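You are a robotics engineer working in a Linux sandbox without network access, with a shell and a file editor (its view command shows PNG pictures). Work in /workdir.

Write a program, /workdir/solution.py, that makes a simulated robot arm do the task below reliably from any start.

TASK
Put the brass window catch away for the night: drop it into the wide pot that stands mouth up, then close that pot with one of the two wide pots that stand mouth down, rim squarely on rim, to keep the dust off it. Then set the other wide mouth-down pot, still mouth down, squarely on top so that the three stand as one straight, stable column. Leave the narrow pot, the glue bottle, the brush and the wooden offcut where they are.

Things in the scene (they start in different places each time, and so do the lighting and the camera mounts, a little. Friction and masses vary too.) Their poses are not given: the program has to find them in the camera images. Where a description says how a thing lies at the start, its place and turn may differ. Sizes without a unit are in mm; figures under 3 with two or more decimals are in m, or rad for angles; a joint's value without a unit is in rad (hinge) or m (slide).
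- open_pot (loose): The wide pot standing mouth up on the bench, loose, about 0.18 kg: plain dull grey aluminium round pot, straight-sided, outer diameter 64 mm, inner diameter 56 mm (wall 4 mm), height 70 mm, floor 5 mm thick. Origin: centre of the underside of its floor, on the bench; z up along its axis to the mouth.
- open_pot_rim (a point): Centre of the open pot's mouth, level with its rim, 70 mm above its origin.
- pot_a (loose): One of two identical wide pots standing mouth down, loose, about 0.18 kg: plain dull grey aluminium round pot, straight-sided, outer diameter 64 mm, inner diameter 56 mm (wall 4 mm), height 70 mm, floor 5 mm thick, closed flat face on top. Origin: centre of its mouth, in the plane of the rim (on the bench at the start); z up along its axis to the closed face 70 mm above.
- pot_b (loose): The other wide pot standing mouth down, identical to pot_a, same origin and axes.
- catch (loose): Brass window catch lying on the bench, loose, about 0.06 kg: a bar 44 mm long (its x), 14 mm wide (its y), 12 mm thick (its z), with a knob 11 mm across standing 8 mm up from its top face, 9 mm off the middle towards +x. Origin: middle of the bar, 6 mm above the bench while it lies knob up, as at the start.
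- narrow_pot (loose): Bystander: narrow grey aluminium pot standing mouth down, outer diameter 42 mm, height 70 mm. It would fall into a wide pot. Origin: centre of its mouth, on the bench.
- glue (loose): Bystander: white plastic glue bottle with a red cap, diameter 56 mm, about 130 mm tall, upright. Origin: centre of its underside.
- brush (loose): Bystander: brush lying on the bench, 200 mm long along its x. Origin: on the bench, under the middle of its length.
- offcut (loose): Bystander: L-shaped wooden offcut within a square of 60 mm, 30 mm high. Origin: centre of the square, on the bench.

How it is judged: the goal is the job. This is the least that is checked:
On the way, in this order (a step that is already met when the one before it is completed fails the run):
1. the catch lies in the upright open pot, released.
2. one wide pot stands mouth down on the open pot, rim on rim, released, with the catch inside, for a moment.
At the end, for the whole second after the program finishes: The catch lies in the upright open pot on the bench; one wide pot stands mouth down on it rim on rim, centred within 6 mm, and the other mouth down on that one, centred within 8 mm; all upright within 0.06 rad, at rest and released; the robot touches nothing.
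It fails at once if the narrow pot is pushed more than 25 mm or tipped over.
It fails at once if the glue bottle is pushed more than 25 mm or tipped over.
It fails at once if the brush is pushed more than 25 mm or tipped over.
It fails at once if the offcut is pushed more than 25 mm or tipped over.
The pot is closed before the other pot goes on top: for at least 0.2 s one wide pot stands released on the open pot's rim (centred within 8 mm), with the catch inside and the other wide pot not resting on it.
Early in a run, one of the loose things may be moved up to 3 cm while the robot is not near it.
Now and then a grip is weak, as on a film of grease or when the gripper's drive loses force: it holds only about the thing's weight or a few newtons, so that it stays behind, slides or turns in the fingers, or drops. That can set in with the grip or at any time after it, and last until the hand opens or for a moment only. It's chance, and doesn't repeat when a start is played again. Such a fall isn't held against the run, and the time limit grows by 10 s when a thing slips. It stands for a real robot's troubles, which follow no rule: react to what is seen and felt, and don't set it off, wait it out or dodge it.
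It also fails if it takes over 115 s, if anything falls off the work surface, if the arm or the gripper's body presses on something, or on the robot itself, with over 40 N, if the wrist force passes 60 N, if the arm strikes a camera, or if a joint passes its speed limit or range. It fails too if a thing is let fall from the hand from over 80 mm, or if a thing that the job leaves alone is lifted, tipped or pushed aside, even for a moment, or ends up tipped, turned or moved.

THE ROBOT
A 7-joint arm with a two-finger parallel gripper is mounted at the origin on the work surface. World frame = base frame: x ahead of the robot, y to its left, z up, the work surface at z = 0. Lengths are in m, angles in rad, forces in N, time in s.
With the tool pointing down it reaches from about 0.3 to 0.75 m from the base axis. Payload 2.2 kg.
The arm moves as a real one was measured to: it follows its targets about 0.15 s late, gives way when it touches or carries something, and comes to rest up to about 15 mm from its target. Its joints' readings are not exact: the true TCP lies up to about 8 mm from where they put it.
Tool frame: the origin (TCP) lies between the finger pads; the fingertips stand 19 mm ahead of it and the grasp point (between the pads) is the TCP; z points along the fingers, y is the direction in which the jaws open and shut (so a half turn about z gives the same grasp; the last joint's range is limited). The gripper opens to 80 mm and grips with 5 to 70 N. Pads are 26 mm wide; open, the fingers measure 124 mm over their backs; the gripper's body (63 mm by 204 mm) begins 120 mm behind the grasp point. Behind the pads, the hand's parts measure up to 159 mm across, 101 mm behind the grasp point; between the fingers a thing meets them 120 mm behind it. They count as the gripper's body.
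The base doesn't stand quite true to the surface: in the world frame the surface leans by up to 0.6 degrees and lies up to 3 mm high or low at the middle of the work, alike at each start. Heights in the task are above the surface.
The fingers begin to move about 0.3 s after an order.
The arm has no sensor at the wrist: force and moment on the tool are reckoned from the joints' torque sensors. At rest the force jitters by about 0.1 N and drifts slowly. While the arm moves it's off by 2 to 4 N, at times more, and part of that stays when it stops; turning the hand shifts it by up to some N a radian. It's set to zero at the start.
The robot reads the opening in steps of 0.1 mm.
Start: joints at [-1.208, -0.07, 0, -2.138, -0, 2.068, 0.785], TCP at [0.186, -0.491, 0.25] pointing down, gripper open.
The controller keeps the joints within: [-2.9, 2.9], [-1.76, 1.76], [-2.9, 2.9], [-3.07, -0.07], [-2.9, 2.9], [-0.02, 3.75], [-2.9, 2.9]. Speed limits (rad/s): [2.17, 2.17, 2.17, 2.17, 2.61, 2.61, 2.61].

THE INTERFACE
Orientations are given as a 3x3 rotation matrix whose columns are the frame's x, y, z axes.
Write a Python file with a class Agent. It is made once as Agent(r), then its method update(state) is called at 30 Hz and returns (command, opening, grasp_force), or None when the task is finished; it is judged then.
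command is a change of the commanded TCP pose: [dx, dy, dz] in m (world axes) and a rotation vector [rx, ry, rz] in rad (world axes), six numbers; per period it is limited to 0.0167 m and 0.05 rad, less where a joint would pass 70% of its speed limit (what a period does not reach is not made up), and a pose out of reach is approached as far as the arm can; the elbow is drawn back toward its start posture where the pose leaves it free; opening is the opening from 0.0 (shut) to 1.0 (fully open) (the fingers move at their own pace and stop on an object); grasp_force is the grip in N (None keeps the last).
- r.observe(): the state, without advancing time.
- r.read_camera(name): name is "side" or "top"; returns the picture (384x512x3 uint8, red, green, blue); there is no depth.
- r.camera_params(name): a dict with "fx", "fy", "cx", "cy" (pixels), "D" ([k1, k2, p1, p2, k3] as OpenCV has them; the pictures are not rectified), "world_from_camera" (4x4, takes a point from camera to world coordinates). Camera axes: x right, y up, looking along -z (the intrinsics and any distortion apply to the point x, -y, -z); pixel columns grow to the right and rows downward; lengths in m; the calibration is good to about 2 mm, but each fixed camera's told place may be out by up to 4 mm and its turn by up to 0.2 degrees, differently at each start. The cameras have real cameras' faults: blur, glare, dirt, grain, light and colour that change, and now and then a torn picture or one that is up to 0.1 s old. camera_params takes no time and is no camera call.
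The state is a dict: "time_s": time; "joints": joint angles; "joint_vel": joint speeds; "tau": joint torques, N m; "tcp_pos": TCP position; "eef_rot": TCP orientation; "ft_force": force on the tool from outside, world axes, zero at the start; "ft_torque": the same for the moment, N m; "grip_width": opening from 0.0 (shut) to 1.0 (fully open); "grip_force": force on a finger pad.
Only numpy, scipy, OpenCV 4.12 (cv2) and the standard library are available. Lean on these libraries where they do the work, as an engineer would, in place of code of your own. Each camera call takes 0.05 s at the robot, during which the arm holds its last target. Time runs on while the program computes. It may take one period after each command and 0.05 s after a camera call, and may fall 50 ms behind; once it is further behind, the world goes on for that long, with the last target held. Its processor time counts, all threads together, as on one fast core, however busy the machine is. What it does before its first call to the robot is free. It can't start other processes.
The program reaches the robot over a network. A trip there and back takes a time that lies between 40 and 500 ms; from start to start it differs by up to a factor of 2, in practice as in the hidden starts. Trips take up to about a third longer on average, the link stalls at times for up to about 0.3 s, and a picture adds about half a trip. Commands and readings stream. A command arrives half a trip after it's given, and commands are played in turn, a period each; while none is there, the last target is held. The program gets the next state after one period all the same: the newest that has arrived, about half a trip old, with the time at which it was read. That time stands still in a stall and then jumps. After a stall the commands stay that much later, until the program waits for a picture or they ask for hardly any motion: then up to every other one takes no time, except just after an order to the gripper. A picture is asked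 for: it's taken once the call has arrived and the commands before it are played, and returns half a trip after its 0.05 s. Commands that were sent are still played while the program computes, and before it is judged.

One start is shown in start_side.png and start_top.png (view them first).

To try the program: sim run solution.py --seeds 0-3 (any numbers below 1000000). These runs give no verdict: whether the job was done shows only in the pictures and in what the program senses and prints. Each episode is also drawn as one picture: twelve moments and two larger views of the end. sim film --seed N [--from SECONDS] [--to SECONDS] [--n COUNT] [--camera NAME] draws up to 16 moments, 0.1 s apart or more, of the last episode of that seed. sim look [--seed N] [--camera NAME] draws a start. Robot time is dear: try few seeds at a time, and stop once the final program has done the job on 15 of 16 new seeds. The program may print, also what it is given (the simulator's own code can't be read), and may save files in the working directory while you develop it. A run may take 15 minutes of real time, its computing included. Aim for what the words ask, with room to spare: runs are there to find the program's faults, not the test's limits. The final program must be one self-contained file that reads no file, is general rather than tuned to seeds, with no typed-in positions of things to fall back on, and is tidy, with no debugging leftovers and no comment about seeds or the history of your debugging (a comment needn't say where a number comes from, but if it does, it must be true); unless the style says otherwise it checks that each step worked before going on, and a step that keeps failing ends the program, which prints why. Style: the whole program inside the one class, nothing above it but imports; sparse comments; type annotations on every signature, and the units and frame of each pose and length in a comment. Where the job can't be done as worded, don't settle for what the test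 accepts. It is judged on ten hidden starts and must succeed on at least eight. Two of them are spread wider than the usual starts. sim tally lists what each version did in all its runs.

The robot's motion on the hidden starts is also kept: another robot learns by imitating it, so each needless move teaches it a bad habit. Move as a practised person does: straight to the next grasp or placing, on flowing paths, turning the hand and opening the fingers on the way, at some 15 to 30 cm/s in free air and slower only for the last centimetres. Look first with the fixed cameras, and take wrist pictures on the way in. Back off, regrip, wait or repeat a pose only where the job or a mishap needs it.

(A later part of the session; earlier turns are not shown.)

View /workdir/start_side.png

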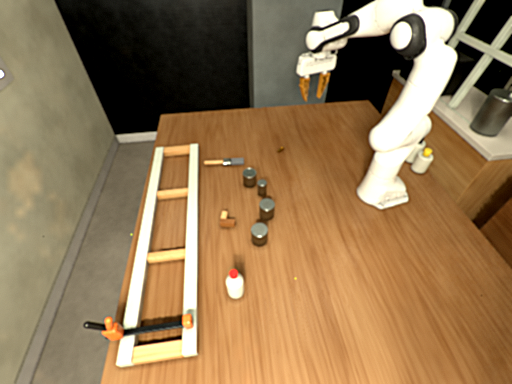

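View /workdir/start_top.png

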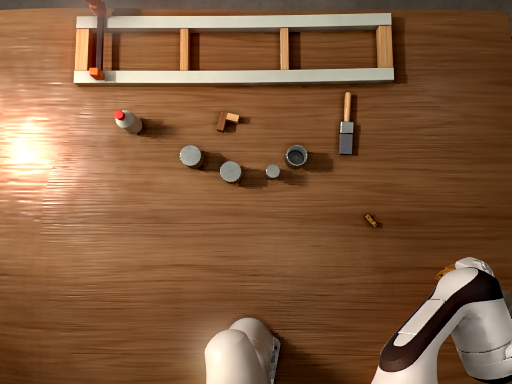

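```bash
cd /workdir && sed -n 1,600p solution.py
```

```bash
cd /workdir && sed -n 600,1200p solution.py
```

```text
from collections import Counter, deque
from collections.abc import Generator, Iterator, Sequence
from itertools import product
from typing import Any

import cv2
import numpy as np
from scipy import ndimage
from scipy.interpolate import BPoly, interp1d
from scipy.spatial.distance import cdist
from scipy.spatial.transform import Rotation


class Agent:
    """Drops the catch into the open pot, closes that pot and stands the third pot on top.

    Units are m, rad, N and s. Points and lengths are in the world frame unless a comment says
    otherwise; a "height" is above the bench. A "pose" is the TCP's [x, y, z, yaw, pitch, roll]
    in the world frame as the joints read it, with the fingers pointing down at zero angles.

    One Kalman filter holds the places of the things and the errors of joints, cameras and bench.
    A "point map" is a 3 x n matrix that takes the filter's state to a point in the world.
    """

    class Mishap(Exception):
        """A step went wrong and may be tried again."""

    class GiveUp(Exception):
        """The job cannot be finished."""

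    DT = 1 / 30
    TRIES = 5
    CAMERAS = ("top", "side")

    # Sizes of the things, m.
    POT_HEIGHT = 0.070
    CATCH_WIDTH = 0.014
    COVERS = ("pot_a", "pot_b")
    RADIUS = {"open_pot": 0.032, "pot_a": 0.032, "pot_b": 0.032, "narrow_pot": 0.021,
              "glue": 0.028, "catch": 0.016}
    HEIGHT = {"open_pot": 0.070, "pot_a": 0.070, "pot_b": 0.070, "narrow_pot": 0.070,
              "glue": 0.130, "catch": 0.008}
    WEIGHT = {"pot_a": 1.8, "pot_b": 1.8, "catch": 0.6}  # N

    # Pictures are resampled on level grids: cell size, and middle and half size of the work, m.
    CELL = 0.002
    WORK_MIDDLE = (0.53, 0.0)
    WORK_HALF = (0.25, 0.52)
    # Scores from which a thing counts as seen; pots share one.
    POT_SCORE = 0.5
    LEAST_SCORE = {("top", "glue"): 0.2, ("side", "glue"): 0.2,
                   ("top", "catch"): 0.12, ("side", "catch"): 0.19}
    # Weights of yellowness, redness, detail and contrast, on the catch and in a band round it.
    CATCH_CUES = {"top": ((0.8, -0.15, 1.33, 0.04), (-0.28, 0.6, -0.23, -0.34)),
                  "side": ((1.15, 0.0, 0.3, 0.24), (-0.3, -0.12, -0.2, -0.49))}

    # Hand, m in the tool frame: full opening, fingertips ahead of the TCP, TCP under a pot's top.
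    STROKE = 0.080
    TIP = 0.019
    POT_GRIP_DEPTH = 0.015
    CATCH_OPENING = 0.038
    GRIP_FORCE = 40.0  # N
    # How far, m, low parts of the hand reach sideways from the TCP, upright and when leaning far.
    HAND_SWEEP, LEANING_SWEEP = 0.07, 0.35

    # Arm: modified Denavit-Hartenberg rows (a in m, d in m, alpha); the last leads to the TCP.
    LINKS = ((0, 0.333, 0), (0, 0, -np.pi / 2), (0, 0.316, np.pi / 2), (0.0825, 0, np.pi / 2),
             (-0.0825, 0.384, -np.pi / 2), (0, 0, np.pi / 2), (0.088, 0, np.pi / 2),
             (0, 0.2933, 0))
    # Calibration that the filter starts from: true minus read joint angles, and the bench's
    # level at the middle of the work (m) and slopes along x and y.
    JOINT_ERRORS = (-0.0004, 0.0019, 0.004, -0.0026, 0.005, -0.0059, 0.0)
    BENCH = (-0.0013, 0.0004, 0.0077)
    # Capsules round the arm: link, two ends in that link's frame (m), radius (m).
    CAPSULES = ((0, (0, 0, -0.3), (0, 0, 0), 0.11), (2, (0, 0, -0.3), (0.04, 0, 0), 0.075),
                (3, (0, 0, -0.06), (0, 0, 0.06), 0.07), (4, (0, 0, -0.36), (0, 0, -0.22), 0.062),
                (4, (0, 0.05, -0.2), (0, 0.085, 0), 0.045), (4, (0, 0.085, 0), (0, 0, 0), 0.054),
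                (5, (0, 0, 0), (0.088, 0, 0), 0.05), (6, (0, 0, -0.055), (0, 0, 0.1), 0.05),
                (7, (0, -0.078, -0.15), (0, 0.078, -0.15), 0.038))
    # The dark round cap on the wrist: centre (m) and in-plane axes in its link's frame, radius (m).
    CAP_LINK = 5
    CAP_CENTRE = (0.0886, 0.071, 0.0)
    CAP_AXES = ((0.982, -0.188, 0.0), (0.0, 0.0, 1.0))
    CAP_RADIUS = 0.034

    # Servo model: per joint a spring (N m/rad), damper (N m s/rad), dry friction (N m) and inertia
    # (kg m^2); a spring and damper at the flange, FLANGE m behind the TCP; a mass (kg) at the wrist.
    JOINT_SPRING = (36.0, 22.0, 39.0, 24.0, 52.0, 23.0, 8.2)
    JOINT_DAMPER = (8.6, 6.4, 5.1, 7.3, 6.0, 2.3, 1.05)
    JOINT_FRICTION = (0.84, 0.68, 0.77, 0.84, 1.2, 1.0, 0.53)
    JOINT_INERTIA = (0.27, 0.68, 0.16, 0.13, 0.14, 0.15, 0.13)
    FLANGE_SPRING = (650.0, 650.0, 650.0, 18.0, 18.0, 18.0)
    FLANGE_DAMPER = (37.0, 37.0, 37.0, 2.4, 2.4, 2.4)
    FLANGE = 0.1863
    WRIST_MASS = 4.7
    ELBOW_RETURN = 0.021  # share of the elbow's swing that the controller takes back per period

    # TCP speeds (m/s), acceleration (m/s^2) and turn rate (rad/s).
    FAST, NEAR, SLOW, CREEP = 0.28, 0.13, 0.06, 0.022
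    ACCEL = 0.65
    TURN_RATE = 1.2

    def __init__(self, r: Any) -> None:
        self.robot = r
        self.bar_kernels = [self._bar_kernel(yaw) for yaw in np.arange(12) * np.pi / 12]
        self.params = {cam: r.camera_params(cam) for cam in self.CAMERAS}
        self.state = r.observe()

        angles = Rotation.from_matrix(self.state["eef_rot"] * [1, -1, -1]).as_euler("ZYX")
        self.pose = np.r_[self.state["tcp_pos"], angles]  # where the hand is meant to be
        self.recent = deque([self.pose] * 12, maxlen=12)
        self.sent = (self.pose[:3], self._rotation(self.pose))
        self.friction = np.zeros(7)  # share of each joint's friction that is being pushed against
        self.lead = np.zeros(6)  # steady part of command minus pose, [m, rad] in world axes
        self.trim = np.zeros(6)  # its integral part
        self.opening = self.STROKE  # m
        self.held: str | None = None
        self.spot = self.pose[:2]  # where the hand was before it lost anything
        self.sweep = self.HAND_SWEEP

        camera = [0.002] * 3 + [0.0015] * 3
        spreads = {"joints": [0.002] * 7, "top": camera, "side": camera,
                   "bench": [0.0015, 0.003, 0.003], "held": [0.0] * 3,
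                   **{name: [0.0] * 2 for name in self.RADIUS}, "one": [0.0]}
        ends = np.cumsum([len(spread) for spread in spreads.values()])
        self.slot = {key: slice(end - len(spreads[key]), end) for key, end in zip(spreads, ends)}
        self.cov = np.diag(np.concatenate(list(spreads.values())) ** 2)
        self.x = np.eye(ends[-1])[-1]
        self.x[self.slot["joints"]], self.x[self.slot["bench"]] = self.JOINT_ERRORS, self.BENCH

        self.pictures: dict[str, dict[str, np.ndarray]] = {}
        self.glare: dict[str, np.ndarray] = {}  # the bench's blue level on a grid over the work
        self.always_grey = np.zeros(0, bool)  # on that grid: the brush, the frame and the like
        self.top: dict[str, float] = {}  # height of the top of each thing whose place is known
        # By (camera, thing): its score when first found, how far off it appears (m, world axes),
        # and whether it is due to be measured anew.
        self.usual: dict[tuple[str, str], float] = {}
        self.bias: dict[tuple[str, str], np.ndarray] = {}
        self.stale: set[tuple[str, str]] = set()
        self.failures: Counter[str] = Counter()
        self.column = ["open_pot"]
        self.home: dict[str, np.ndarray] = {}  # where each thing stood at the start
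        self.mouth_yaw: float | None = None  # which way the mouth of a pot that was laid down faces
        self.catch_yaw = 0.0
        self.catch_stowed = False
        self.job = self._job()

    def update(self, state: dict[str, Any]) -> tuple[np.ndarray, float, float] | None:
        self.state = state
        if not self._lost():
            self.spot = state["tcp_pos"][:2]
        try:
            next(self.job)
        except StopIteration:
            return None
        except self.GiveUp as reason:
            print(f"Giving up: {reason}")
            return None
        return self._servo(), self.opening / self.STROKE, self.GRIP_FORCE

    # ---- The job ----

    def _job(self) -> Iterator[None]:
        self._survey()
        name, upset = self._next_thing(), False
        while name:
            try:
                if upset:
                    yield from self._recover(name)
                else:
                    yield from self._stow_catch() if name == "catch" else self._stack(name)
                name, upset = self._next_thing(), False
            except self.Mishap as mishap:
                self.failures[name] += 1
                if self.failures[name] == self.TRIES:
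                    raise self.GiveUp(f"moving {name} keeps failing: {mishap}") from None
                print(f"Recovering: {mishap}")
                upset = True
        print("Done: the catch is shut in and the column stands.")

    def _next_thing(self) -> str | None:
        if self.held:
            return self.held
        if not self.catch_stowed:
            return "catch"
        if self._askew():
            return self.column[-1]
        free = [name for name in self.COVERS if name not in self.column]
        views = [self._view_at(np.r_[self._place(name), np.pi / 2, 0, 0], "open_pot") for name in free]
        return free[int(np.argmax(views))] if free else None

    def _askew(self) -> bool:
        if len(self.column) < 2:
            return False
        lower, upper = (self.x[self.slot[name]] for name in self.column[-2:])
        return bool(np.linalg.norm(upper - lower) > (0.004 if len(self.column) == 2 else 0.005))

    def _stow_catch(self) -> Iterator[None]:
        if not self.held:
            yield from self._pick_catch()
        # The fingertips stop 14 mm inside the mouth, where they still have room to open.
        tcp = self._place("open_pot") + [0, 0, self.TIP - 0.014]
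        yaw = self._jaw_yaw("open_pot", tcp, self.pose[3], 0.0)
        if (yield from self._travel(self._reach(tcp, (yaw, 0, 0)), feel=0.024)):
            # Blocked again after a fresh look, only the catch's end is on the rim, and it tips in.
            self.failures["rim"] += 1
            if self.failures["rim"] == 1:
                raise self.Mishap("the catch met the pot's rim")
        self._check_hold()
        self.held, self.opening = None, self._width() + 0.0095
        yield from self._look(skip="open_pot")
        yield from self._release(self.opening)
        self.catch_stowed = True
        self._loosen("open_pot", 0.001)

    def _pick_catch(self) -> Iterator[None]:
        self.opening = self.CATCH_OPENING
        if not self.failures:
            yield from self._look_on_way(self._catch_grasp(), "catch", self.CATCH_OPENING)
        if not (yield from self._travel(self._catch_grasp(), touch=0.006)):
            raise self.Mishap("the bench was not felt at the catch")
        self._learn_bench(self._hand_points(self.state["eef_rot"], self.opening)[:, 2].min())
        self._halt(self.pose[:3] + [0, 0, 0.0015])
        yield from self._grip("catch")

    def _stack(self, name: str) -> Iterator[None]:
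        base = [pot for pot in self.column if pot != name][-1]
        view = self._place(base) - self._eye("side")
        show = np.arctan2(view[1], view[0])  # the yaw that shows the pot between the fingers
        if not self.held:
            # The last step is checked while the fingers close, unless the arm would hide it then.
            if self._view_at(self._pot_grasp(name, show), base) < self.RADIUS[base] + 0.004:
                yield from self._look_on_way(self._pot_grasp(name, show), base, self.STROKE)
            if (yield from self._travel(self._pot_grasp(name, show), feel=0.04, opening=self.STROKE)):
                raise self.Mishap(f"a finger came down on something at {name}")
            yield from self._grip(name)

        tcp = self._place(base) + [0, 0, self.POT_HEIGHT - self.POT_GRIP_DEPTH]
        yaw = self._jaw_yaw(base, tcp, show, 20.0)
        yield from self._travel(self._seat(base, yaw) + [0, 0, 0.018, 0, 0, 0])
        yield from self._set_down(base, yaw)
        rim = self._held_map(self.POT_HEIGHT)
        self._put(name, rim @ self.x, self.top[base] + self.POT_HEIGHT)
        self._equate((self._thing_map(name, self.top[base]) - rim)[:2], 0.001)
        yield from self._release(self.STROKE)
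        self.column.append(name)
        if len(self.column) == 3:
            yield from self._draw_back(self._place(name), self._witnesses(name), 0.04)
            self._check_scene()

    def _set_down(self, base: str, yaw: float) -> Iterator[None]:
        """Lines the held pot up over base by sight and lowers it until it bears."""
        self._loosen("held", (0.0005, 0.0, 0.0007))
        before = self.x.copy(), self.cov.copy()
        yield from self._look_at_held()
        for attempt in range(3):
            if attempt:
                yield from self._follow(np.linspace(self.pose, self.pose + [0, 0, 0.01, 0, 0, 0]))
            seat = self._seat(base, yaw)
            way = seat + (self.pose - seat) * np.linspace(1, 0, 40)[:, None] ** [4, 4, 1, 1, 1, 1]
            yield from self._touch_down(way, np.full(len(way), self.SLOW), 0.007)
            gap = self._held_map(self.POT_HEIGHT) - self._thing_map(base, self.top[base])
            slid = abs(gap[2] @ self.x) > 0.0035
            if slid:
                # The side camera takes a slide in the fingers for a shift, so its look is redone.
                self.x, self.cov = before[0].copy(), before[1].copy()
                self._loosen("held", (0.003, 0.0, 0.02))
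            self._equate(gap[2:], 0.0008)
            if slid:
                yield from self._look_at_held()
            if np.linalg.norm(gap[:2] @ self.x) < 0.0028:
                return

    def _grip(self, name: str) -> Iterator[None]:
        """Shuts the fingers on a thing and checks the scene while they close."""
        wide, self.opening = self.opening, 0.0
        yield from self._look(skip=name)
        self._check_scene(name)
        yield from self._squeeze(name)
        if self.state["grip_force"] < 0.6 * self.GRIP_FORCE:
            print(f"Gripping again: the hold on {name} is weak")
            yield from self._release(wide)
            yield from self._wait(0.2)
            yield from self._squeeze(name)
        if name != "catch":
            # The jaws centre the pot; across them and along the fingers it stays where it stood.
            self._loosen("held", (0.05, 0.0, 0.05))
            gap = self._held_map(0.0) - self._thing_map(name, self.top[name])
            self._equate(self.state["eef_rot"].T[[0, 2]] @ gap, 0.0006)
        if name in self.column:
            self.column.remove(name)
        self._forget(name)
        self.held = name

    def _squeeze(self, name: str) -> Iterator[None]:
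        """Waits until the closing fingers stand still, and checks their gap."""
        self.opening = 0.0
        least, most = self._grip_range(name)
        widths = deque([np.inf], maxlen=3)
        for _ in range(45):
            widths.append(self._width())
            if self._width() < most and np.ptp(widths) < 0.0003:
                break
< truncated lines 304-345 >
...heading if self.top[name] == self.POT_HEIGHT else None
        self.sweep = self.LEANING_SWEEP
        self._forget(name)
        if (yield from self._travel(grasp, feel=0.05)):
            raise self.Mishap(f"a finger came down on something at {name}")
        yield from self._squeeze(name)
        self.held = name
        try:
            yield from self._travel(rest, touch=0.01)
        except self.Mishap as mishap:
            raise mishap if self._lost() else self.GiveUp(f"{mishap} while turning {name}") from None
        self.x[self.slot[name]] = self.home[name]
        yield from self._release(self.STROKE)
        yield from self._wait(0.3)

    def _look_on_way(self, grasp: np.ndarray, name: str, opening: float) -> Iterator[None]:
        """Heads for the pose grasp, opening to opening m, and stops short to look at a thing."""
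        pause = self._vantage(self._above(grasp, 0.025), self._place(name), self._witnesses(name),
                              self.RADIUS[name] + 0.009)
        yield from self._travel(pause, opening=opening, from_above=False)
        yield from self._look()
        self._check_scene()

    def _draw_back(self, point: np.ndarray, cameras: Sequence[str], margin: float,
                   opening: float | None = None) -> Iterator[None]:
        """Moves up and aside until the cameras see margin m around point, and looks."""
        above = self._above(self.pose, 0.03) * [1, 1, 1, 1, 0, 0]
        away = self._vantage(above, point, cameras, margin, each=True)
        yield from self._travel(away, opening=opening, from_above=False)
        yield from self._look()

    def _check_scene(self, gripped: str = "") -> None:
        """Checks that what has been done so far still holds."""
        if self._missing():
            raise self.Mishap(f"{self._missing()[0]} is not where it was")
        if gripped in self.COVERS and not self.catch_stowed:
            raise self.Mishap("the catch is not in the pot")
        if gripped not in self.column and self._askew():
            raise self.Mishap(f"{self.column[-1]} does not stand squarely")

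    def _check_hold(self) -> None:
        if self._lost():
            raise self.Mishap(f"{self.held} slipped out of the fingers")

    def _missing(self) -> list[str]:
        needed = ["open_pot", *self.COVERS] + ([] if self.catch_stowed else ["catch"])
        return [name for name in needed if name not in self.top and name != self.held]

    @staticmethod
    def _grip_range(name: str) -> tuple[float, float]:
        """The gaps between the pads, m, at which they hold a thing."""
        return (0.006, 0.023) if name == "catch" else (0.055, 0.066)

    def _width(self) -> float:
        """Gap between the pads, m."""
        return self.state["grip_width"] * self.STROKE

    def _lost(self) -> bool:
        return self.held is not None and self._width() < self._grip_range(self.held)[0]

    def _in_mouth(self) -> bool:
        """Whether the fingertips are inside the open pot."""
        offset = np.linalg.norm(self.pose[:2] - self.x[self.slot["open_pot"]])
        return bool(offset < 0.025 and self.pose[2] < self.POT_HEIGHT + self.TIP + 0.01)

    # ---- Choosing poses ----

    def _reach(self, tcp: np.ndarray, angles: Any) -> np.ndarray:
        """The pose that brings the true TCP to the point tcp, with angles (yaw, pitch, roll)."""
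        pose = np.r_[tcp, angles]
        frames = self._frames(self._joints_for(pose))
        pose[:3] -= self._jacobian(frames, tcp)[:3] @ self.x[self.slot["joints"]]
        return pose

    def _seat(self, base: str, yaw: float) -> np.ndarray:
        """The pose at which the held pot stands squarely on base."""
        offset = self._rotation(np.r_[0, 0, 0, yaw, 0, 0]).apply(self.x[self.slot["held"]])
        top = self._thing_map(base, self.top[base]) @ self.x + [0, 0, self.POT_HEIGHT]
        return self._reach(top - offset, (yaw, 0, 0))

    def _yaw_allowed(self, yaw: np.ndarray, point: np.ndarray) -> np.ndarray:
        turn = yaw - np.arctan2(point[1], point[0])
        return (turn > -1.9) & (turn < 3.4)

    def _jaw_yaw(self, name: str, tcp: np.ndarray, wish: float, weight: float) -> float:
        """A yaw at the point tcp that clears name's neighbours, turns little and is near wish."""
        yaws = self.pose[3] + np.arange(-36, 37) * np.pi / 36
        yaws = yaws[self._yaw_allowed(yaws, tcp)]
        turns = self._rotation(np.outer(yaws, np.eye(6)[3])).as_matrix()
        room = self._room(tcp + self._hand_points(turns, self.STROKE), name)
        cost = (np.abs(yaws - self.pose[3]) + weight * np.sin(yaws - wish) ** 2
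                + (np.maximum(0.018 - room, 0) / 0.003) ** 2)
        return float(yaws[np.argmin(cost)])

    def _pot_grasp(self, name: str, wish: float) -> np.ndarray:
        """The pose with the fingers astride a pot's top, its yaw near wish if there is room."""
        tcp = self._place(name) - [0, 0, self.POT_GRIP_DEPTH]
        return self._reach(tcp, (self._jaw_yaw(name, tcp, wish, 2.0), 0, 0))

    def _catch_grasp(self) -> np.ndarray:
        """The pose with the fingertips on the bench astride the catch, leaning only if cramped."""
        centre = self._thing_map("catch", 0.0) @ self.x
        yaws = self.catch_yaw + np.pi * np.arange(-2, 3)
        options = np.array(list(product(yaws[self._yaw_allowed(yaws, centre)],
                                        (0, -0.2, 0.2, -0.4, 0.4), (0, -0.2, 0.2, -0.4, 0.4),
                                        (0, -0.12, 0.12, -0.24, 0.24), (0, -0.005, 0.005))))
        yaw, skew, pitch, roll, shift = options.T  # shift: m along the tool's y
        poses = np.c_[np.tile(centre, (len(options), 1)), yaw + skew, pitch, roll]
        turns = self._rotation(poses).as_matrix()
        hand = self._hand_points(turns, self.CATCH_OPENING)
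        poses[:, :2] += turns[:, :2, 1] * shift[:, None] - turns[:, :2, 2] * (self.TIP - 0.005)
        poses[:, 2] -= hand[..., 2].min(axis=1)
        cost = (0.3 * np.abs(yaw + skew - self.pose[3]) + (skew / 0.25) ** 2 + (pitch / 0.3) ** 2
                + (roll / 0.15) ** 2 + (shift / 0.005) ** 2 + 100 * ~self._yaw_allowed(yaw + skew, centre)
                + self._crowding(hand + poses[:, None, :3], "catch", centre, 0.029))
        best = poses[np.argmin(cost)]
        return self._reach(best[:3], best[3:])

    def _turning_poses(self, name: str, headings: np.ndarray) -> tuple[np.ndarray, np.ndarray, float]:
        """Poses to take an upset pot and to rest it past its balance, and the heading it ends with."""
        options = np.array(list(product(headings, range(-3, 3), np.linspace(0.25, 1.05, 5),
                                        np.arange(-2, 3) * np.pi / 4)))
        options = options[self._yaw_allowed(options[:, 0] + np.pi * options[:, 1], self._place(name))]
        heading, half_turns, lean, swing = options.T
        yaw, sign = heading + np.pi * half_turns, (-1) ** half_turns
        cost, stages = 0.3 * np.abs(yaw - self.pose[3]) + np.abs(swing), []
        for spot, height, yaws, pitches in ((self.x[self.slot[name]], 0.035, yaw, -sign * lean),
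                                            (self.home[name], 0.042, yaw + swing, sign * (1.35 - lean))):
            poses = np.c_[np.tile([*spot, height], (len(yaws), 1)), yaws, pitches, np.zeros(len(yaws))]
            distinct, index = np.unique(poses.round(4), axis=0, return_inverse=True)
            hand = self._hand_points(self._rotation(distinct).as_matrix(), self.STROKE)
            crowding = self._crowding(hand + poses[0, :3], name, np.r_[spot, 0], 0.05)
            cost = cost + (crowding + [self._strain(pose) for pose in distinct])[index] + 3 * pitches ** 2
            stages.append(poses)
        best = np.argmin(cost)
        if cost[best] > 60:
            raise self.GiveUp(f"{name} has fallen where it cannot be turned over")
        grasp, rest = (self._reach(poses[best, :3], poses[best, 3:]) for poses in stages)
        return grasp, rest, float(heading[best] + swing[best])

    def _strain(self, pose: np.ndarray) -> float:
        """A cost for a pose that stretches or folds the arm, or brings the wrist close to things."""
        joints = self._joints_for(pose, 7)
        frames = self._frames(joints)
        easy = np.clip(joints[3:], (-2.75, -1.7, 0.9, -2.5), (-1.0, 1.7, 2.9, 2.5))
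        wrist = np.linspace(frames[6, :3] @ [0, 0, 0.1, 1], frames[6, :3] @ [0, 0, -0.05, 1], 4)
        room = min(float(self._room(wrist, "")), frames[5, 2, 3] - 0.07)
        return float(np.sum(((joints[3:] - easy) / 0.03) ** 2) + (max(0.07 - room, 0) / 0.003) ** 2
                     + 1e4 * np.linalg.norm(frames[7, :3, 3] - pose[:3]))

    def _crowding(self, hands: np.ndarray, name: str, foot: np.ndarray, size: float) -> np.ndarray:
        """A cost for each set of hand points near the neighbours of a thing, size m round foot."""
        half = 0.1
        centre = foot + [0, 0, 0.02]
        points = self._grid(centre, (half, half))
        # Low things, such as the brush and the offcut, show as patches unlike the bench.
        odd = self._view("top", "odd", centre, (half, half)) > 0.5
        odd &= np.linalg.norm(points - centre, axis=-1) > size
        odd[odd] = self._in_view("top", points[odd], name, 0.01)
        odd = ndimage.binary_opening(odd, np.ones((5, 5)))
        distance = self.CELL * cv2.distanceTransform(np.uint8(~odd), cv2.DIST_L2, 5)
        cells = np.moveaxis(hands[..., :2] - foot[:2] + half, -1, 0) / self.CELL
        low = ndimage.map_coordinates(distance, cells, order=0, mode="nearest")
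        low = np.where(hands[..., 2] - foot[2] < 0.036, low, np.inf).min(axis=1)
        return ((np.maximum(0.014 - self._room(hands, name), 0) / 0.003) ** 2
                + (np.maximum(0.01 - low, 0) / 0.004) ** 2)

    def _hand_points(self, turns: np.ndarray, opening: float) -> np.ndarray:
        """Points on the wedge-shaped fingers and under the body, from the TCP in world axes."""
        fingers = [(x, side * (opening / 2 + share * min(0.004 + 0.48 * up, 0.04)), self.TIP - up)
                   for x, side, share, up in product((-0.013, 0.013), (-1, 1), (0, 1),
                                                     np.arange(12) * 0.011)]
        body = product((-0.03, 0.0, 0.03), np.linspace(-0.102, 0.102, 9), (-0.12,))
        return np.array([*fingers, *body]) @ np.swapaxes(turns, -1, -2)

    def _room(self, points: np.ndarray, skip: str) -> np.ndarray:
        """Least distance from each set of points to the standing things other than skip."""
        room = np.full(points.shape[:-2], np.inf)
        for name in self.top.keys() - {skip, "catch"}:
            offset = points - self._place(name)
            beside = np.linalg.norm(offset[..., :2], axis=-1) - self.RADIUS[name]
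            room = np.minimum(room, np.maximum(beside, offset[..., 2]).min(axis=-1))
        return room

    def _safe_z(self, points: np.ndarray) -> np.ndarray:
        """Lowest z at which the TCP may pass over each point, given what the hand holds."""
        hang = self.POT_HEIGHT - 0.008 if self.held in self.COVERS else self.TIP
        heights = np.full(points.shape[:-1], 0.035)
        for name, top in self.top.items():
            distance = np.linalg.norm(points[..., :2] - self.x[self.slot[name]], axis=-1)
            heights = np.maximum(heights, top - 2 * np.maximum(distance - self.RADIUS[name] - self.sweep, 0))
        return heights + hang + 0.015

    def _above(self, pose: np.ndarray, spare: float = 0.0) -> np.ndarray:
        """The pose raised until it clears everything by spare m."""
        return np.r_[pose[:2], max(float(self._safe_z(pose[:3])) + spare, pose[2]), pose[3:]]

    def _witnesses(self, name: str) -> list[str]:
        """The cameras that can vouch for a thing; only the top one sees into the open pot."""
        side = ("side", name) in self.usual and self._unscreened("side", self._place(name), name)
        if name == "open_pot" or not side:
            return ["top"]
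        return [cam for cam in self.CAMERAS if (cam, name) in self.usual]

    def _view_at(self, pose: np.ndarray, name: str) -> float:
        """How far, m, the arm at pose keeps out of the best view of a thing."""
        frames = self._frames(self._joints_for(pose))
        return max(float(self._arm_gap(cam, self._place(name), frames)) for cam in self._witnesses(name))

    def _vantage(self, pose: np.ndarray, point: np.ndarray, cameras: Sequence[str],
                 margin: float, each: bool = False) -> np.ndarray:
        """The least detour from pose that lets one camera, or each, see margin m around point."""
        steps = [(0.0, 0.0)] + list(product((0.05, 0.09, 0.13, 0.18, 0.25, 0.35, 0.5, 0.7),
                                            np.arange(12) * np.pi / 6))
        poses = np.array([pose + [far * np.cos(a), far * np.sin(a), 0, 0, 0, 0] for far, a in steps])
        poses[:, 2] = np.maximum(poses[:, 2], self._safe_z(poses[:, :3]))
        span = np.linalg.norm(poses[:, :2], axis=1)
        usable = (span > 0.33) & (span < 0.7) & (poses[:, 0] > 0.15)
        usable[0] = True
        poses = poses[usable]
        bearing = np.arctan2(poses[:, 1], poses[:, 0])
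        poses[:, 3] = np.clip(poses[:, 3], bearing - 1.9, bearing + 3.4)
        detours = cdist(poses[:, :2], [pose[:2], self.pose[:2]]) @ [2.5, 1.0]
        poses = poses[np.argsort(detours)]
        gaps = []
        for option in poses:
            frames = self._frames(self._joints_for(option))
            gaps.append((min if each else max)(self._arm_gap(cam, point, frames) for cam in cameras))
            if gaps[-1] > margin:
                break
        return poses[np.argmax(gaps)]

    # ---- Moving ----

    def _travel(self, goal: np.ndarray, feel: float = 0.0, touch: float = 0.0,
                opening: float | None = None, from_above: bool = True) -> Generator[None, None, bool]:
        """Goes out, over and in to the pose goal on one curve, and tells if it was blocked.

        It feels its way over the last feel m, or creeps from touch m short of goal until it
        bears. The fingers go to opening, m, once they are clear.
        """
        start, end = self._above(self.pose), self._above(goal)
        share = np.linspace(0, 1, 120)
        crest = max(start[2], end[2])
        leaving = start[2] > self.pose[2] + 0.005
        if leaving and from_above:
            crest += min(0.25 * np.linalg.norm(end[:2] - start[:2]), 0.05)
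        knots = start + np.outer([0, 0 if leaving else 0.3, 1 if from_above else 0.7, 1], end - start)
        knots[1:3, 3:] = start[3:], end[3:]
        for extra in np.arange(25) * 0.01:
            knots[1:3, 2] = crest + extra
            if not leaving:
                knots[1:3, 2] -= (crest - end[2]) * np.array([0.15, 0.4] if from_above else [0.3, 0.7])
            arc = BPoly(knots[:, None], [0, 1])(share)
            if np.all(arc[10:-10, 2] > self._safe_z(arc[10:-10, :3]) - 0.003):
                break
```

```text
                break
        out, into = np.linspace(self.pose, start, 40), np.linspace(end, goal, 60)
        way = np.vstack([out, arc, into])
        limits = np.full(len(way), self.FAST)
        if leaving:
            limits[:40][out[:, 2] < self.pose[2] + 0.035] = self.NEAR
        limits[-60:] = np.where(into[:, 2] < goal[2] + feel, self.SLOW, self.NEAR)
        self._loosen("joints", 0.0003)
        if touch:
            return (yield from self._touch_down(way, limits, touch))
        return (yield from self._follow(way, limits, feel, opening))

    def _touch_down(self, way: np.ndarray, limits: np.ndarray,
                    creep: float) -> Generator[None, None, bool]:
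        """Follows the poses in way, creeping over the last creep m and on down until it bears."""
        to_go = np.linalg.norm(way[:, :3] - way[-1, :3], axis=1)
        limits = np.r_[np.where(to_go < creep, self.CREEP, limits), np.full(20, self.CREEP)]
        way = np.vstack([way, np.linspace(way[-1], way[-1] - [0, 0, 0.028, 0, 0, 0], 20)])
        return (yield from self._follow(way, limits, creep + 0.045))

    def _follow(self, way: np.ndarray, limits: np.ndarray | float = SLOW, feel: float = 0.0,
                opening: float | None = None) -> Generator[None, None, bool]:
        """Plays the poses in way within limits, m/s; True if it touches in the last feel m."""
        steps = np.diff(way, axis=0)
        steps[:, 3:] *= self.FAST / self.TURN_RATE
        lengths = np.linalg.norm([np.linalg.norm(steps[:, :3], axis=1),
                                  np.linalg.norm(steps[:, 3:], axis=1)], ord=4, axis=0) + 1e-9
        along = np.r_[0, np.cumsum(lengths)]
        limits = np.r_[0, np.broadcast_to(limits, len(way))[1:-1], 0]
        speeds = np.sqrt(np.min(limits ** 2 + 2 * self.ACCEL * np.abs(along - along[:, None]), axis=1))
        times = np.r_[0, np.cumsum(2 * lengths / (speeds[1:] + speeds[:-1]))]
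        ticks = np.clip(np.arange(-1, times[-1] / self.DT + (7 if feel else 3)) * self.DT, 0, times[-1])
        poses = ndimage.uniform_filter1d(interp1d(times, way, axis=0)(ticks), 5, axis=0, mode="nearest")

        forces = deque([self.state["ft_force"]], maxlen=30)
        for index, (pose, done) in enumerate(zip(poses, np.interp(ticks, times, along))):
            if self._lost():
                yield from self._brake(np.vstack([self.pose, poses[index:]]))
                self._check_hold()
            push = self.state["ft_force"] - np.median(forces, axis=0)
            forces.append(self.state["ft_force"])
            if along[-1] - done < feel and push[2] > 4.0 and self._sink_rate() < 0.01:
                self._halt(np.r_[self.pose[:2], self.state["tcp_pos"][2]])
                return True
            if np.linalg.norm([*push[:2], max(push[2], 0)]) > 18:
                self._halt(self.state["tcp_pos"])
                raise self.Mishap("the hand ran into something")
            if opening is not None and not self._in_mouth():
                self.opening = opening
            self.pose = pose
            yield
        return False

    def _brake(self, poses: np.ndarray) -> Iterator[None]:
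        """Slows to a stop along poses, which are a period apart."""
        ticks = np.minimum(np.cumsum(np.linspace(1, 0, 9)[1:]), len(poses) - 1)
        for pose in interp1d(np.arange(len(poses)), poses, axis=0)(ticks):
            self.pose = pose
            yield

    def _sink_rate(self) -> float:
        """How fast the TCP is going down, m/s."""
        jacobian = self._jacobian(self._frames(self.state["joints"]), self.state["tcp_pos"])
        return float(-jacobian[2] @ self.state["joint_vel"])

    def _wait(self, seconds: float) -> Iterator[None]:
        for _ in range(round(seconds / self.DT)):
            self._check_hold()
            yield

    def _halt(self, tcp: np.ndarray) -> None:
        """Stops at the point tcp, as the joints read it, and lets the command ease back to it."""
        self.lead[:3] += self.pose[:3] - tcp
        self.pose = np.r_[tcp, self.pose[3:]]
        self.recent.extend([self.pose] * 3)

    def _servo(self) -> np.ndarray:
        """The command that keeps the hand on its path despite friction, drag, inertia and load."""
        frames = self._frames(self.state["joints"])
        tool = self._jacobian(frames, frames[7, :3, 3])
        flange = self._jacobian(frames, frames[7, :3, 3] - self.FLANGE * frames[7, :3, 2])
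        wrist = self._jacobian(frames, frames[6, :3, 3])[:3]
        spring = np.diag(self.JOINT_SPRING) + flange.T * self.FLANGE_SPRING @ flange
        damper = np.diag(self.JOINT_DAMPER) + flange.T * self.FLANGE_DAMPER @ flange
        inertia = np.diag(self.JOINT_INERTIA) + self.WRIST_MASS * wrist.T @ wrist
        give, inverse = tool @ np.linalg.inv(spring), np.linalg.pinv(tool)

        self.recent.append(self.pose)
        poses = np.array(self.recent)
        turns = self._rotation(poses[-3:])
        steps = np.c_[np.diff(poses[-3:, :3], axis=0), (turns[1:] * turns[:-1].inv()).as_rotvec()]
        swing = self.ELBOW_RETURN * self.state["joints"][2] * (inverse @ tool - np.eye(7))[2]
        step = inverse @ steps.mean(axis=0) + swing
        drive = damper @ step / self.DT + inertia @ inverse @ (steps[1] - steps[0]) / self.DT ** 2

        # Readings come late, so errors count only along axes that have been nearly still.
        error = np.r_[poses[-8, :3] - self.state["tcp_pos"],
                      (turns[2] * Rotation.from_matrix(self.state["eef_rot"]).inv()).as_rotvec()]
        moved = np.ptp(poses, axis=0)
        still = [moved[:2].max() < 0.003, moved[2] < 0.001, moved[3:].max() < 0.005]
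        error *= np.repeat(still, [2, 1, 3]) * still[0]
        error[:3] = np.clip(error[:3], -0.003, 0.003)
        bound = np.repeat([0.006, 0.08], 3)
        self.trim = np.clip(self.trim + 0.5 * self.DT * error, -bound, bound)
        self.friction = np.clip(self.friction + (step + 0.7 * self.DT * inverse @ error) / 0.0015, -1, 1)
        steady = 0.85 * self.friction * self.JOINT_FRICTION + tool[2] * self.WEIGHT.get(self.held, 0)
        self.lead += 0.45 * (give @ steady + self.trim - self.lead)

        lead = self.lead + give @ drive
        shift = poses[-2, :3] + lead[:3] - self.sent[0]
        twist = (Rotation.from_rotvec(lead[3:]) * turns[1] * self.sent[1].inv()).as_rotvec()
        # The controller drops what exceeds its limits, so that part is kept for later periods.
        shift /= max(1.0, np.linalg.norm(shift) / 0.014)
        twist /= max(1.0, np.linalg.norm(twist) / 0.046)
        haste = max(1.0, np.abs(inverse @ np.r_[shift, twist]).max() / 0.047)
        shift, twist = shift / haste, twist / haste
        self.sent = (self.sent[0] + shift, Rotation.from_rotvec(twist) * self.sent[1])
        return np.r_[shift, twist]

    # ---- Kinematics ----

    @staticmethod
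    def _rotation(pose: np.ndarray) -> Rotation:
        return Rotation.from_euler("ZYX", pose[..., 3:] + [0, 0, np.pi])

    def _frames(self, joints: np.ndarray) -> np.ndarray:
        """World-from-link transforms of the seven links and the tool."""
        frames = [np.eye(4)]
        for (a, d, alpha), angle in zip(self.LINKS, [*joints, -np.pi / 4]):
            c, s, ca, sa = np.cos(angle), np.sin(angle), np.cos(alpha), np.sin(alpha)
            frames.append(frames[-1] @ np.array([[c, -s, 0, a], [s * ca, c * ca, -sa, -sa * d],
                                                 [s * sa, c * sa, ca, ca * d], [0, 0, 0, 1]]))
        return np.array(frames[1:])

    @staticmethod
    def _jacobian(frames: np.ndarray, point: np.ndarray) -> np.ndarray:
        axes = frames[:7, :3, 2]
        return np.vstack([np.cross(axes, point - frames[:7, :3, 3]).T, axes.T])

    def _joints_for(self, pose: np.ndarray, rounds: int = 4) -> np.ndarray:
        bearing = np.arctan2(pose[1], pose[0])
        joints = np.array([bearing, 0.2, 0, -2.2, 0, 2.4, np.pi / 4 + bearing - pose[3]])
        turn = self._rotation(pose).as_matrix()
        for _ in range(rounds):
            frames = self._frames(joints)
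            error = np.r_[pose[:3] - frames[7, :3, 3], cv2.Rodrigues(turn @ frames[7, :3, :3].T)[0][:, 0]]
            joints += np.linalg.lstsq(self._jacobian(frames, frames[7, :3, 3]), error)[0]
        return joints

    # ---- The filter ----

    def _thing_map(self, name: str, height: float) -> np.ndarray:
        """Point map of the point on a thing's axis at a height."""
        x, y = self.x[self.slot[name]] - self.WORK_MIDDLE
        rows = np.zeros((3, len(self.x)))
        rows[:2, self.slot[name]] = np.eye(2)
        rows[:, self.slot["bench"]] = [[0, -height, 0], [0, 0, -height], [1, x, y]]
        rows[2, -1] = height
        return rows

    def _arm_map(self, link: int, local: Any) -> np.ndarray:
        """Point map of the point local, m in a link's frame, at the present joint readings."""
        frames = self._frames(self.state["joints"])
        rows = np.zeros((3, len(self.x)))
        rows[:, -1] = frames[link, :3] @ np.r_[local, 1]
        rows[:, self.slot["joints"]] = self._jacobian(frames, rows[:, -1])[:3] * (np.arange(7) <= link)
        return rows

    def _held_map(self, depth: float) -> np.ndarray:
        """Point map of the point on the held pot's axis depth m under its top."""
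        rows = self._arm_map(7, (0, 0, depth))
        rows[:, self.slot["held"]] = self.state["eef_rot"]
        return rows

    def _place(self, name: str) -> np.ndarray:
        """The middle of a thing's top."""
        return self._thing_map(name, self.top[name]) @ self.x

    def _put(self, name: str, point: np.ndarray, top: float) -> None:
        """Starts a thing afresh near point, with its top at the height top."""
        slot = self.slot[name]
        self.x[slot], self.top[name] = point[:2], top
        self.cov[slot], self.cov[:, slot] = 0.0, 0.0
        self._loosen(name, 0.03)

    def _loosen(self, key: str, spread: Any) -> None:
        """Adds uncertainty, m or rad, to a part of the state."""
        index = np.r_[self.slot[key]]
        self.cov[index, index] += np.square(spread)
        self.stale |= {(cam, key) for cam in self.CAMERAS}

    def _fuse(self, rows: np.ndarray, miss: np.ndarray, spread: Any, gate: float = np.inf) -> bool:
        """Kalman update; refuses a miss, m, of more than gate standard deviations."""
        weight = np.linalg.inv(rows @ self.cov @ rows.T + spread ** 2 * np.eye(len(rows)))
        if miss @ weight @ miss > gate ** 2:
            return False
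        gain = self.cov @ rows.T @ weight
        self.x = self.x + gain @ miss
        self.cov = self.cov - gain @ rows @ self.cov
        self.cov = (self.cov + self.cov.T) / 2
        return True

    def _equate(self, gap: np.ndarray, spread: float) -> None:
        """Takes in that the rows of gap are zero to within spread, m."""
        self._fuse(gap, -gap @ self.x, spread)

    def _learn_bench(self, tip: float) -> None:
        """Takes in that the fingertips, tip m from the TCP along z, touch the bench at the catch."""
        gap = self._arm_map(7, (0, 0, 0)) - self._thing_map("catch", -tip)
        if gap[2] @ self.x > 0.01:
            raise self.Mishap("a finger came down on something at the catch")
        self._equate(gap[2:], 0.001)

    def _sight(self, cam: str, rows: np.ndarray, seen: np.ndarray, spread: Any) -> bool:
        """Takes in that a camera sees a point map on its ray through the point seen.

        The spread is in m: one number, or one across the picture and one up it.
        """
        ray = seen - self._eye(cam)
        level = np.cross(ray, np.asarray(self.params[cam]["world_from_camera"])[:3, 1])
        across = np.array([level, np.cross(level, ray)])
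        across /= np.linalg.norm(across, axis=1, keepdims=True)
        miss = across @ (seen - rows @ self.x)
        rows = rows.copy()
        rows[:, self.slot[cam]] = np.c_[np.eye(3), np.cross(np.eye(3), ray).T]
        return self._fuse(across @ rows, miss, spread, gate=4.0)

    # ---- Looking ----

    def _survey(self) -> None:
        """Finds everything while the arm is still out of the way."""
        for _ in range(2 * self.TRIES):
            self.top.clear()
            for cam in self.CAMERAS:
                self._photograph(cam)
            missing = [name for name in ("glue", "open_pot", *self.COVERS, "narrow_pot", "catch")
                       if not self._find(name)]
            if not missing:
                break
        else:
            raise self.GiveUp(f"{' and '.join(missing)} cannot be seen")
        hollow = max(("open_pot", *self.COVERS), key=self._hollowness)
        order = np.arange(len(self.x))
        order[self.slot[hollow]] = np.r_[self.slot["open_pot"]]
        order[self.slot["open_pot"]] = np.r_[self.slot[hollow]]
        self.x, self.cov = self.x[order], self.cov[np.ix_(order, order)]
        for name in self.top:
            self.home[name] = self.x[self.slot[name]].copy()
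            for cam, (seen, score) in self._sightings(name, 0.012).items():
                if score > 1.07 * self._least(cam, name):
                    self.usual[cam, name], self.bias[cam, name] = score, seen - self._place(name)
        points, self.always_grey = self._grey_patches()
        for name in self.COVERS:
            self.always_grey &= np.linalg.norm(points[..., :2] - self.home[name], axis=-1) > 0.05

    def _look(self, skip: str = "") -> Iterator[None]:
        """Takes both pictures and updates the hand and all things but skip."""
        yield from self._wait(0.1)
        self._photograph("top")
        self._sight_wrist()
        self._photograph("side")
        for name in [name for name in self.top if name != skip and name not in self.column[:-1]]:
            self._track(name)
        if self.catch_stowed and len(self.column) == 1 and self._catch_in_pot() is False:
            self.catch_stowed = not self._find("catch", self._place("open_pot"), 0.2)

    def _look_at_held(self) -> Iterator[None]:
        yield from self._wait(0.17)
        self._photograph("side")
        self._check_hold()
        rows = self._held_map(0.0)
        centre = rows @ self.x
        seen, score = self._peak(self._score("side", self.held, centre, (0.016, 0.016)), centre)
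        if score > 0.4:
            self._sight("side", rows, seen, np.array([0.0012, 0.0015 if score > 0.5 else 0.004]))

    def _search(self, spot: np.ndarray, reach: float) -> tuple[str, np.ndarray] | None:
        """Looks for missing things on the column, in the open pot and within reach m of spot.

        For a pot that is not mouth down it returns the headings along which to turn it over.
        """
        while len(self.column) > 1 and self.column[-1] not in self.top:
            self.column.pop()
            self._track(self.column[-1])
        for name in self._missing():
            base = self.column[-1]
            if name == "catch" and self._catch_in_pot():
                self.catch_stowed = True
            elif name not in self.COVERS:
< truncated lines 290-325 >
..."
        top = self.HEIGHT[name] + self.top.get(base, 0.0)
        centre = np.r_[self.WORK_MIDDLE, top]
        points = self._grid(centre, self.WORK_HALF)[::3, ::3]
        scores = np.array([cv2.dilate(self._score(cam, name, centre, self.WORK_HALF), np.ones((7, 7)))
                           for cam in self.CAMERAS])[:, ::3, ::3]
        least = np.array([[self._least(cam, name)] for cam in self.CAMERAS])
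        likely = np.any(scores > least[..., None], axis=0)
        likely &= np.linalg.norm(points[..., :2] - spot[:2], axis=-1) < reach
        for other in self.top.keys() - set(self.column if base else ()):
            apart = np.linalg.norm(points[..., :2] - self.x[self.slot[other]], axis=-1)
            likely &= apart > self.RADIUS[name] + self.RADIUS[other] - 0.012
        points, scores = points[likely], scores[:, likely]
        in_view = np.array([self._in_view(cam, points, name, 0.015) for cam in self.CAMERAS])
        by_top, by_side = in_view & (scores > least)
        shown = by_side if base else by_top | by_side
        if ("top", name) in self.usual:
            shown &= by_top | self._dazzled("top", points)
        if not shown.any():
            return False
        total = [2.5 if name == "catch" else 1.5, 1.0] @ np.where(in_view, scores, least - 0.07)
        self._put(name, points[shown][np.argmax(total[shown])], top)
        for cam, (seen, score) in self._sightings(name, 0.016).items():
            self._measure(cam, name, seen, score)
        return True

    def _track(self, name: str) -> None:
        """Follows a thing that may have been moved, and forgets it if it has plainly gone."""
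        near, place = self._sightings(name, 0.012), self._place(name)
        cameras = [cam for cam in near if (cam, name) in self.usual]
        slack = {"top": 0.003, "side": 0.008 if name == "catch" else 0.005}
        unmoved = [near[cam][1] > self._least(cam, name)
                   and np.linalg.norm(near[cam][0] - place) < slack[cam] for cam in cameras]
        if cameras and not any(unmoved):
            far = self._sightings(name, 0.042)
            found = [far[cam][0] for cam in cameras if far[cam][1] > self._least(cam, name)
                     and self._in_view(cam, far[cam][0], name, 0.01)]
            if not found:
                if name == "catch" or ("top" in cameras and name in ("open_pot", *self.COVERS)):
                    self._forget(name)
                return
            self._put(name, found[0], self.top[name])
            near = self._sightings(name, 0.012)
        for cam, (seen, score) in near.items():
            self._measure(cam, name, seen, score)

    def _forget(self, name: str) -> None:
        del self.top[name]
        for cam in self.CAMERAS:
            self.bias.pop((cam, name), None)

    def _least(self, cam: str, name: str) -> float:
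        """The score from which a thing counts as seen."""
        usual = self.usual.get((cam, name), 0.0)
        if (cam, name) in self.LEAST_SCORE:
            return max(self.LEAST_SCORE[cam, name], 0.6 * usual)
        return max(self.POT_SCORE, 0.77 * usual * (cam == "top"))

    def _sightings(self, name: str, half: float) -> dict[str, tuple[np.ndarray, float]]:
        """Best point and score within half m of a thing, for each camera with a clear view."""
        centre, sightings = self._place(name), {}
        for cam in self.CAMERAS:
            if self._in_view(cam, centre, name, self.RADIUS[name]):
                score = self._score(cam, name, centre + self.bias.get((cam, name), 0), (half, half))
                sightings[cam] = self._peak(score, centre)
        return sightings

    def _measure(self, cam: str, name: str, seen: np.ndarray, score: float) -> None:
        # A second picture of an unmoved thing repeats the first one's error, so it is left out.
        if score < self._least(cam, name) or (cam, name) not in self.stale:
            return
        spread = {"glue": 0.003, "catch": 0.0003 / score}.get(name, 0.0005 if score > 0.62 else 0.001)
        rows = self._thing_map(name, self.top[name])
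        if not self._sight(cam, rows, seen, spread * (1.0 if cam == "top" else 2.2)):
            return
        if name == "catch" and ("top", name) in self.stale:
            fits = self._bar_scores(cam, seen + self.bias.get((cam, name), 0), (0.0, 0.0)).ravel()
            self.catch_yaw = float(-np.angle(np.fft.fft(fits)[1]) / 2)
        self.stale.remove((cam, name))

    def _sight_wrist(self) -> None:
        frames = self._frames(self.state["joints"])
        rows = self._arm_map(self.CAP_LINK, self.CAP_CENTRE)
        centre, axes = rows @ self.x, self.CAP_AXES @ frames[self.CAP_LINK, :3, :3].T
        score = self._disc_score("top", "dark", centre, (0.016, 0.016), self.CAP_RADIUS, axes)
        seen, score = self._peak(score, centre, axes)
        speed = np.linalg.norm(rows[:, self.slot["joints"]] @ self.state["joint_vel"])
        if score > 0.4:
            self._sight("top", rows, seen, 0.0007 + 0.05 * speed)

    def _hollowness(self, name: str) -> float:
        """How much darker a pot is inside than at its rim."""
        centre, half = self._place(name), (0.032, 0.032)
        radii = np.linalg.norm(self._grid(centre, half) - centre, axis=-1)
        total = 0.0
        for cam, weight in zip(self.CAMERAS, (1.0, 0.3)):
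            dark = self._view(cam, "dark", centre, half)
            inside = np.percentile(cv2.GaussianBlur(dark, (0, 0), 1.0)[radii < 0.024], 80)
            total += weight * (inside - dark[np.abs(radii - 0.028) < 0.002].mean())
        return float(total)

    def _catch_in_pot(self) -> bool | None:
        """Whether the top camera sees brass inside the open pot; None if it has no view."""
        if "open_pot" not in self.top:
            return None
        centre, half = self._place("open_pot"), (0.03, 0.03)
        if not self._in_view("top", centre, "open_pot", 0.015):
            return None
        inside = np.linalg.norm(self._grid(centre, half) - centre, axis=-1) < 0.025
        grey = cv2.GaussianBlur(self._view("top", "grey", centre, half), (0, 0), 1.5)[inside]
        return bool(np.percentile(grey, 70) - np.percentile(grey, 4) > 0.3)

    def _in_view(self, cam: str, points: np.ndarray, skip: str, margin: float) -> np.ndarray:
        """Whether points are clear of glare, of the arm by margin m, and of all things but skip."""
        gap = self._arm_gap(cam, points, self._frames(self.state["joints"]))
        return (gap > margin) & ~self._dazzled(cam, points) & self._unscreened(cam, points, skip)

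    def _dazzled(self, cam: str, points: np.ndarray) -> np.ndarray:
        """Whether the bench round points, where the arm does not cover it, is burnt out."""
        cells = (points.reshape(-1, 3)[:, :2] - self.WORK_MIDDLE + self.WORK_HALF) / self.CELL
        glare = ndimage.map_coordinates(self.glare[cam], cells.T, order=0, mode="nearest")
        gap = self._arm_gap(cam, points, self._frames(self.state["joints"]))
        return (glare.reshape(gap.shape) > 230) & (gap > 0.015)

    def _unscreened(self, cam: str, points: np.ndarray, skip: str) -> np.ndarray:
        """Whether no thing other than skip stands between a camera and points."""
        clear = np.ones(points.shape[:-1], bool)
        rays = self._eye(cam) - points
        for name in self.top.keys() - {skip, "catch"}:
            offset = self._place(name) - points
            nearest = np.sum(offset[..., :2] * rays[..., :2], axis=-1) / np.sum(rays[..., :2] ** 2, axis=-1)
            nearest = np.clip(nearest, 0, offset[..., 2] / rays[..., 2])
            apart = np.linalg.norm((offset - nearest[..., None] * rays)[..., :2], axis=-1)
            clear &= (apart > self.RADIUS[name] + 0.005) | (offset[..., 2] < 0.02)
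        return clear

    def _arm_gap(self, cam: str, points: np.ndarray, frames: np.ndarray) -> np.ndarray:
        """How far points lie outside the arm's outline as a camera sees it, m at their range."""
        eye, half = self._eye(cam), self._width() / 2
        capsules = [*self.CAPSULES, *((7, (0, side * (half + 0.02), -0.09), (0, side * half, 0), 0.02)
                                      for side in (-1, 1))]
        balls = np.vstack([np.linspace(a, b, 5) @ frames[link, :3, :3].T + frames[link, :3, 3] - eye
                           for link, a, b, _ in capsules])
        radii = np.repeat([capsule[3] for capsule in capsules], 5)
        ranges, depths = np.linalg.norm(points - eye, axis=-1), np.linalg.norm(balls, axis=1)
        angles = np.arccos(np.clip((points - eye) @ balls.T / depths / ranges[..., None], -1, 1))
        return ranges * np.min(angles - radii / depths, axis=-1)

    # ---- Pictures ----

    def _photograph(self, cam: str) -> None:
        """Takes a picture and keeps colour ratios, which shadow and exposure hardly change."""
        picture = self.robot.read_camera(cam)
        self.state = self.robot.observe()
        small = cv2.resize(picture, None, fx=0.25, fy=0.25, interpolation=cv2.INTER_AREA)
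        bench = cv2.resize(cv2.medianBlur(small, 13), picture.shape[1::-1]).astype(np.float32)
        smooth = cv2.GaussianBlur(picture.astype(np.float32), (0, 0), 0.8)
        red, green, blue = cv2.split(cv2.log(smooth + 6))
        ratio = (smooth + 10) / (bench + 10)
        more_red, more_green, more_blue = cv2.split(cv2.log(ratio))
        tints = np.clip(-np.diff(ratio) / np.maximum(ratio[..., 1:2], 1), -0.1, 0.4)
        detail = np.minimum(np.abs(more_green - cv2.GaussianBlur(more_green, (0, 0), 1.5)), 0.08)
        cues = np.dstack([tints[..., ::-1], detail, np.minimum(np.abs(more_green), 0.4)])
        self.pictures[cam] = {
            "grey": blue - red,
            "dark": -green,
            "red": more_red - more_green + np.minimum(more_blue - more_green, 0),
            "brass": cv2.transform(cues, np.array(self.CATCH_CUES[cam])),
            "odd": np.float32((more_green > -0.45) & ((np.maximum(more_green, more_blue - more_red) > 0.22)
                                                      | (more_red - more_green > 0.1))),
            "pale": bench[..., 2].copy()}
        self.glare[cam] = self._view(cam, "pale", np.r_[self.WORK_MIDDLE, self.POT_HEIGHT], self.WORK_HALF)

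    def _eye(self, cam: str) -> np.ndarray:
        """Where a camera is told to be."""
        return np.asarray(self.params[cam]["world_from_camera"])[:3, 3]

    def _grid(self, centre: np.ndarray, half: Any) -> np.ndarray:
        """The points of a level grid reaching half = (x, y) m either side of centre."""
        rows, cols = np.rint(np.divide(half, self.CELL)).astype(int)
        cells = np.mgrid[-rows:rows + 1, -cols:cols + 1, 0:1][..., 0]
        return centre + self.CELL * np.moveaxis(cells, 0, -1)

    def _view(self, cam: str, channel: str, centre: np.ndarray, half: Any,
              axes: np.ndarray = np.eye(3)[:2]) -> np.ndarray:
        """A picture resampled on the grid reaching half m either side of centre along two axes."""
        lens, error = self.params[cam], self.x[self.slot[cam]]
        rows, cols = np.rint(np.divide(half, self.CELL)).astype(int)
        corner = centre - self.CELL * (rows * axes[0] + cols * axes[1]) - self._eye(cam)
        plane = cv2.Rodrigues(error[3:])[0] @ np.c_[self.CELL * axes[1], self.CELL * axes[0], corner]
        plane[:, 2] += error[:3]
        plane = (np.asarray(lens["world_from_camera"])[:3, :3] * [1, -1, -1]).T @ plane
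        matrix = np.array([[lens["fx"], 0, lens["cx"]], [0, lens["fy"], lens["cy"]], [0, 0, 1]])
        maps = cv2.initUndistortRectifyMap(matrix, np.asarray(lens["D"]), np.linalg.inv(plane), np.eye(3),
                                           (2 * cols + 1, 2 * rows + 1), cv2.CV_32FC1)
        return cv2.remap(self.pictures[cam][channel], *maps, cv2.INTER_LINEAR,
                         borderMode=cv2.BORDER_REPLICATE)

    def _score(self, cam: str, name: str, centre: np.ndarray, half: Any) -> np.ndarray:
        """How much each point of the grid (centre, half m) looks like the top of a thing."""
        if name == "catch":
            return self._bar_scores(cam, centre, half).max(axis=0)
        if name == "glue":
            red = self._view(cam, "red", centre, np.add(half, 8 * self.CELL))
            return cv2.GaussianBlur(red, (0, 0), 3.0)[8:-8, 8:-8]
        return self._disc_score(cam, "grey", centre, half, self.RADIUS[name])

    def _disc_score(self, cam: str, channel: str, centre: np.ndarray, half: Any, radius: float,
                    axes: np.ndarray = np.eye(3)[:2]) -> np.ndarray:
        """For each grid point, how well a channel rises inwards all round a circle of radius m."""
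        pad = 22
        patch = self._view(cam, channel, centre, np.add(half, (pad + 20) * self.CELL), axes)
        slope = np.dstack([cv2.Sobel(patch, -1, 0, 1), cv2.Sobel(patch, -1, 1, 0)])
        size = cv2.magnitude(*cv2.split(slope))
        slope /= (size + 1.5 * cv2.blur(size, (61, 61)) + 0.01)[..., None]
        cells = np.dstack(np.mgrid[-pad:pad + 1, -pad:pad + 1])
        radii = np.linalg.norm(cells, axis=-1, keepdims=True) + 1e-6
        ring = np.exp(-0.5 * ((radii - radius / self.CELL) / 0.9) ** 2)
        kernel = (-cells / radii * ring / ring.sum()).astype(np.float32)
        return self._correlate(slope[20:-20, 20:-20], kernel)

    @staticmethod
    def _correlate(patch: np.ndarray, kernel: np.ndarray) -> np.ndarray:
        return sum(cv2.matchTemplate(*pair, cv2.TM_CCORR) for pair in zip(cv2.split(patch), cv2.split(kernel)))

    def _bar_kernel(self, yaw: float) -> np.ndarray:
        """Averages one channel over the catch's outline and one over a band round it."""
        local = np.abs(self._grid(np.zeros(3), (0.036, 0.036)) @ Rotation.from_euler("z", yaw).as_matrix())
        outside = np.maximum(local[..., 0] - 0.022, local[..., 1] - self.CATCH_WIDTH / 2)
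        bar = np.clip(0.5 - outside / self.CELL, 0, 1)
        band = np.clip(2.5 - np.abs(outside - 0.009) / self.CELL, 0, 1)
        return np.dstack([bar / bar.sum(), band / band.sum()]).astype(np.float32)

    def _bar_scores(self, cam: str, centre: np.ndarray, half: Any) -> np.ndarray:
        """The catch's score on the grid (centre, half m), for each of its turns."""
        patch = self._view(cam, "brass", centre, np.add(half, 0.036))
        return np.array([self._correlate(patch, kernel) for kernel in self.bar_kernels])

    def _peak(self, score: np.ndarray, centre: np.ndarray,
              axes: np.ndarray = np.eye(3)[:2]) -> tuple[np.ndarray, float]:
        """The point at which the scores on a grid round centre peak, and the best score."""
        best = float(score.max())
        excess = np.maximum(score - best + 0.15 * abs(best) + 1e-6, 0)
        labels = ndimage.label(excess)[0]
        cell = ndimage.center_of_mass(excess * (labels == labels.flat[score.argmax()]))
        return centre + self.CELL * (cell - (np.array(score.shape) - 1) / 2) @ axes, best
```

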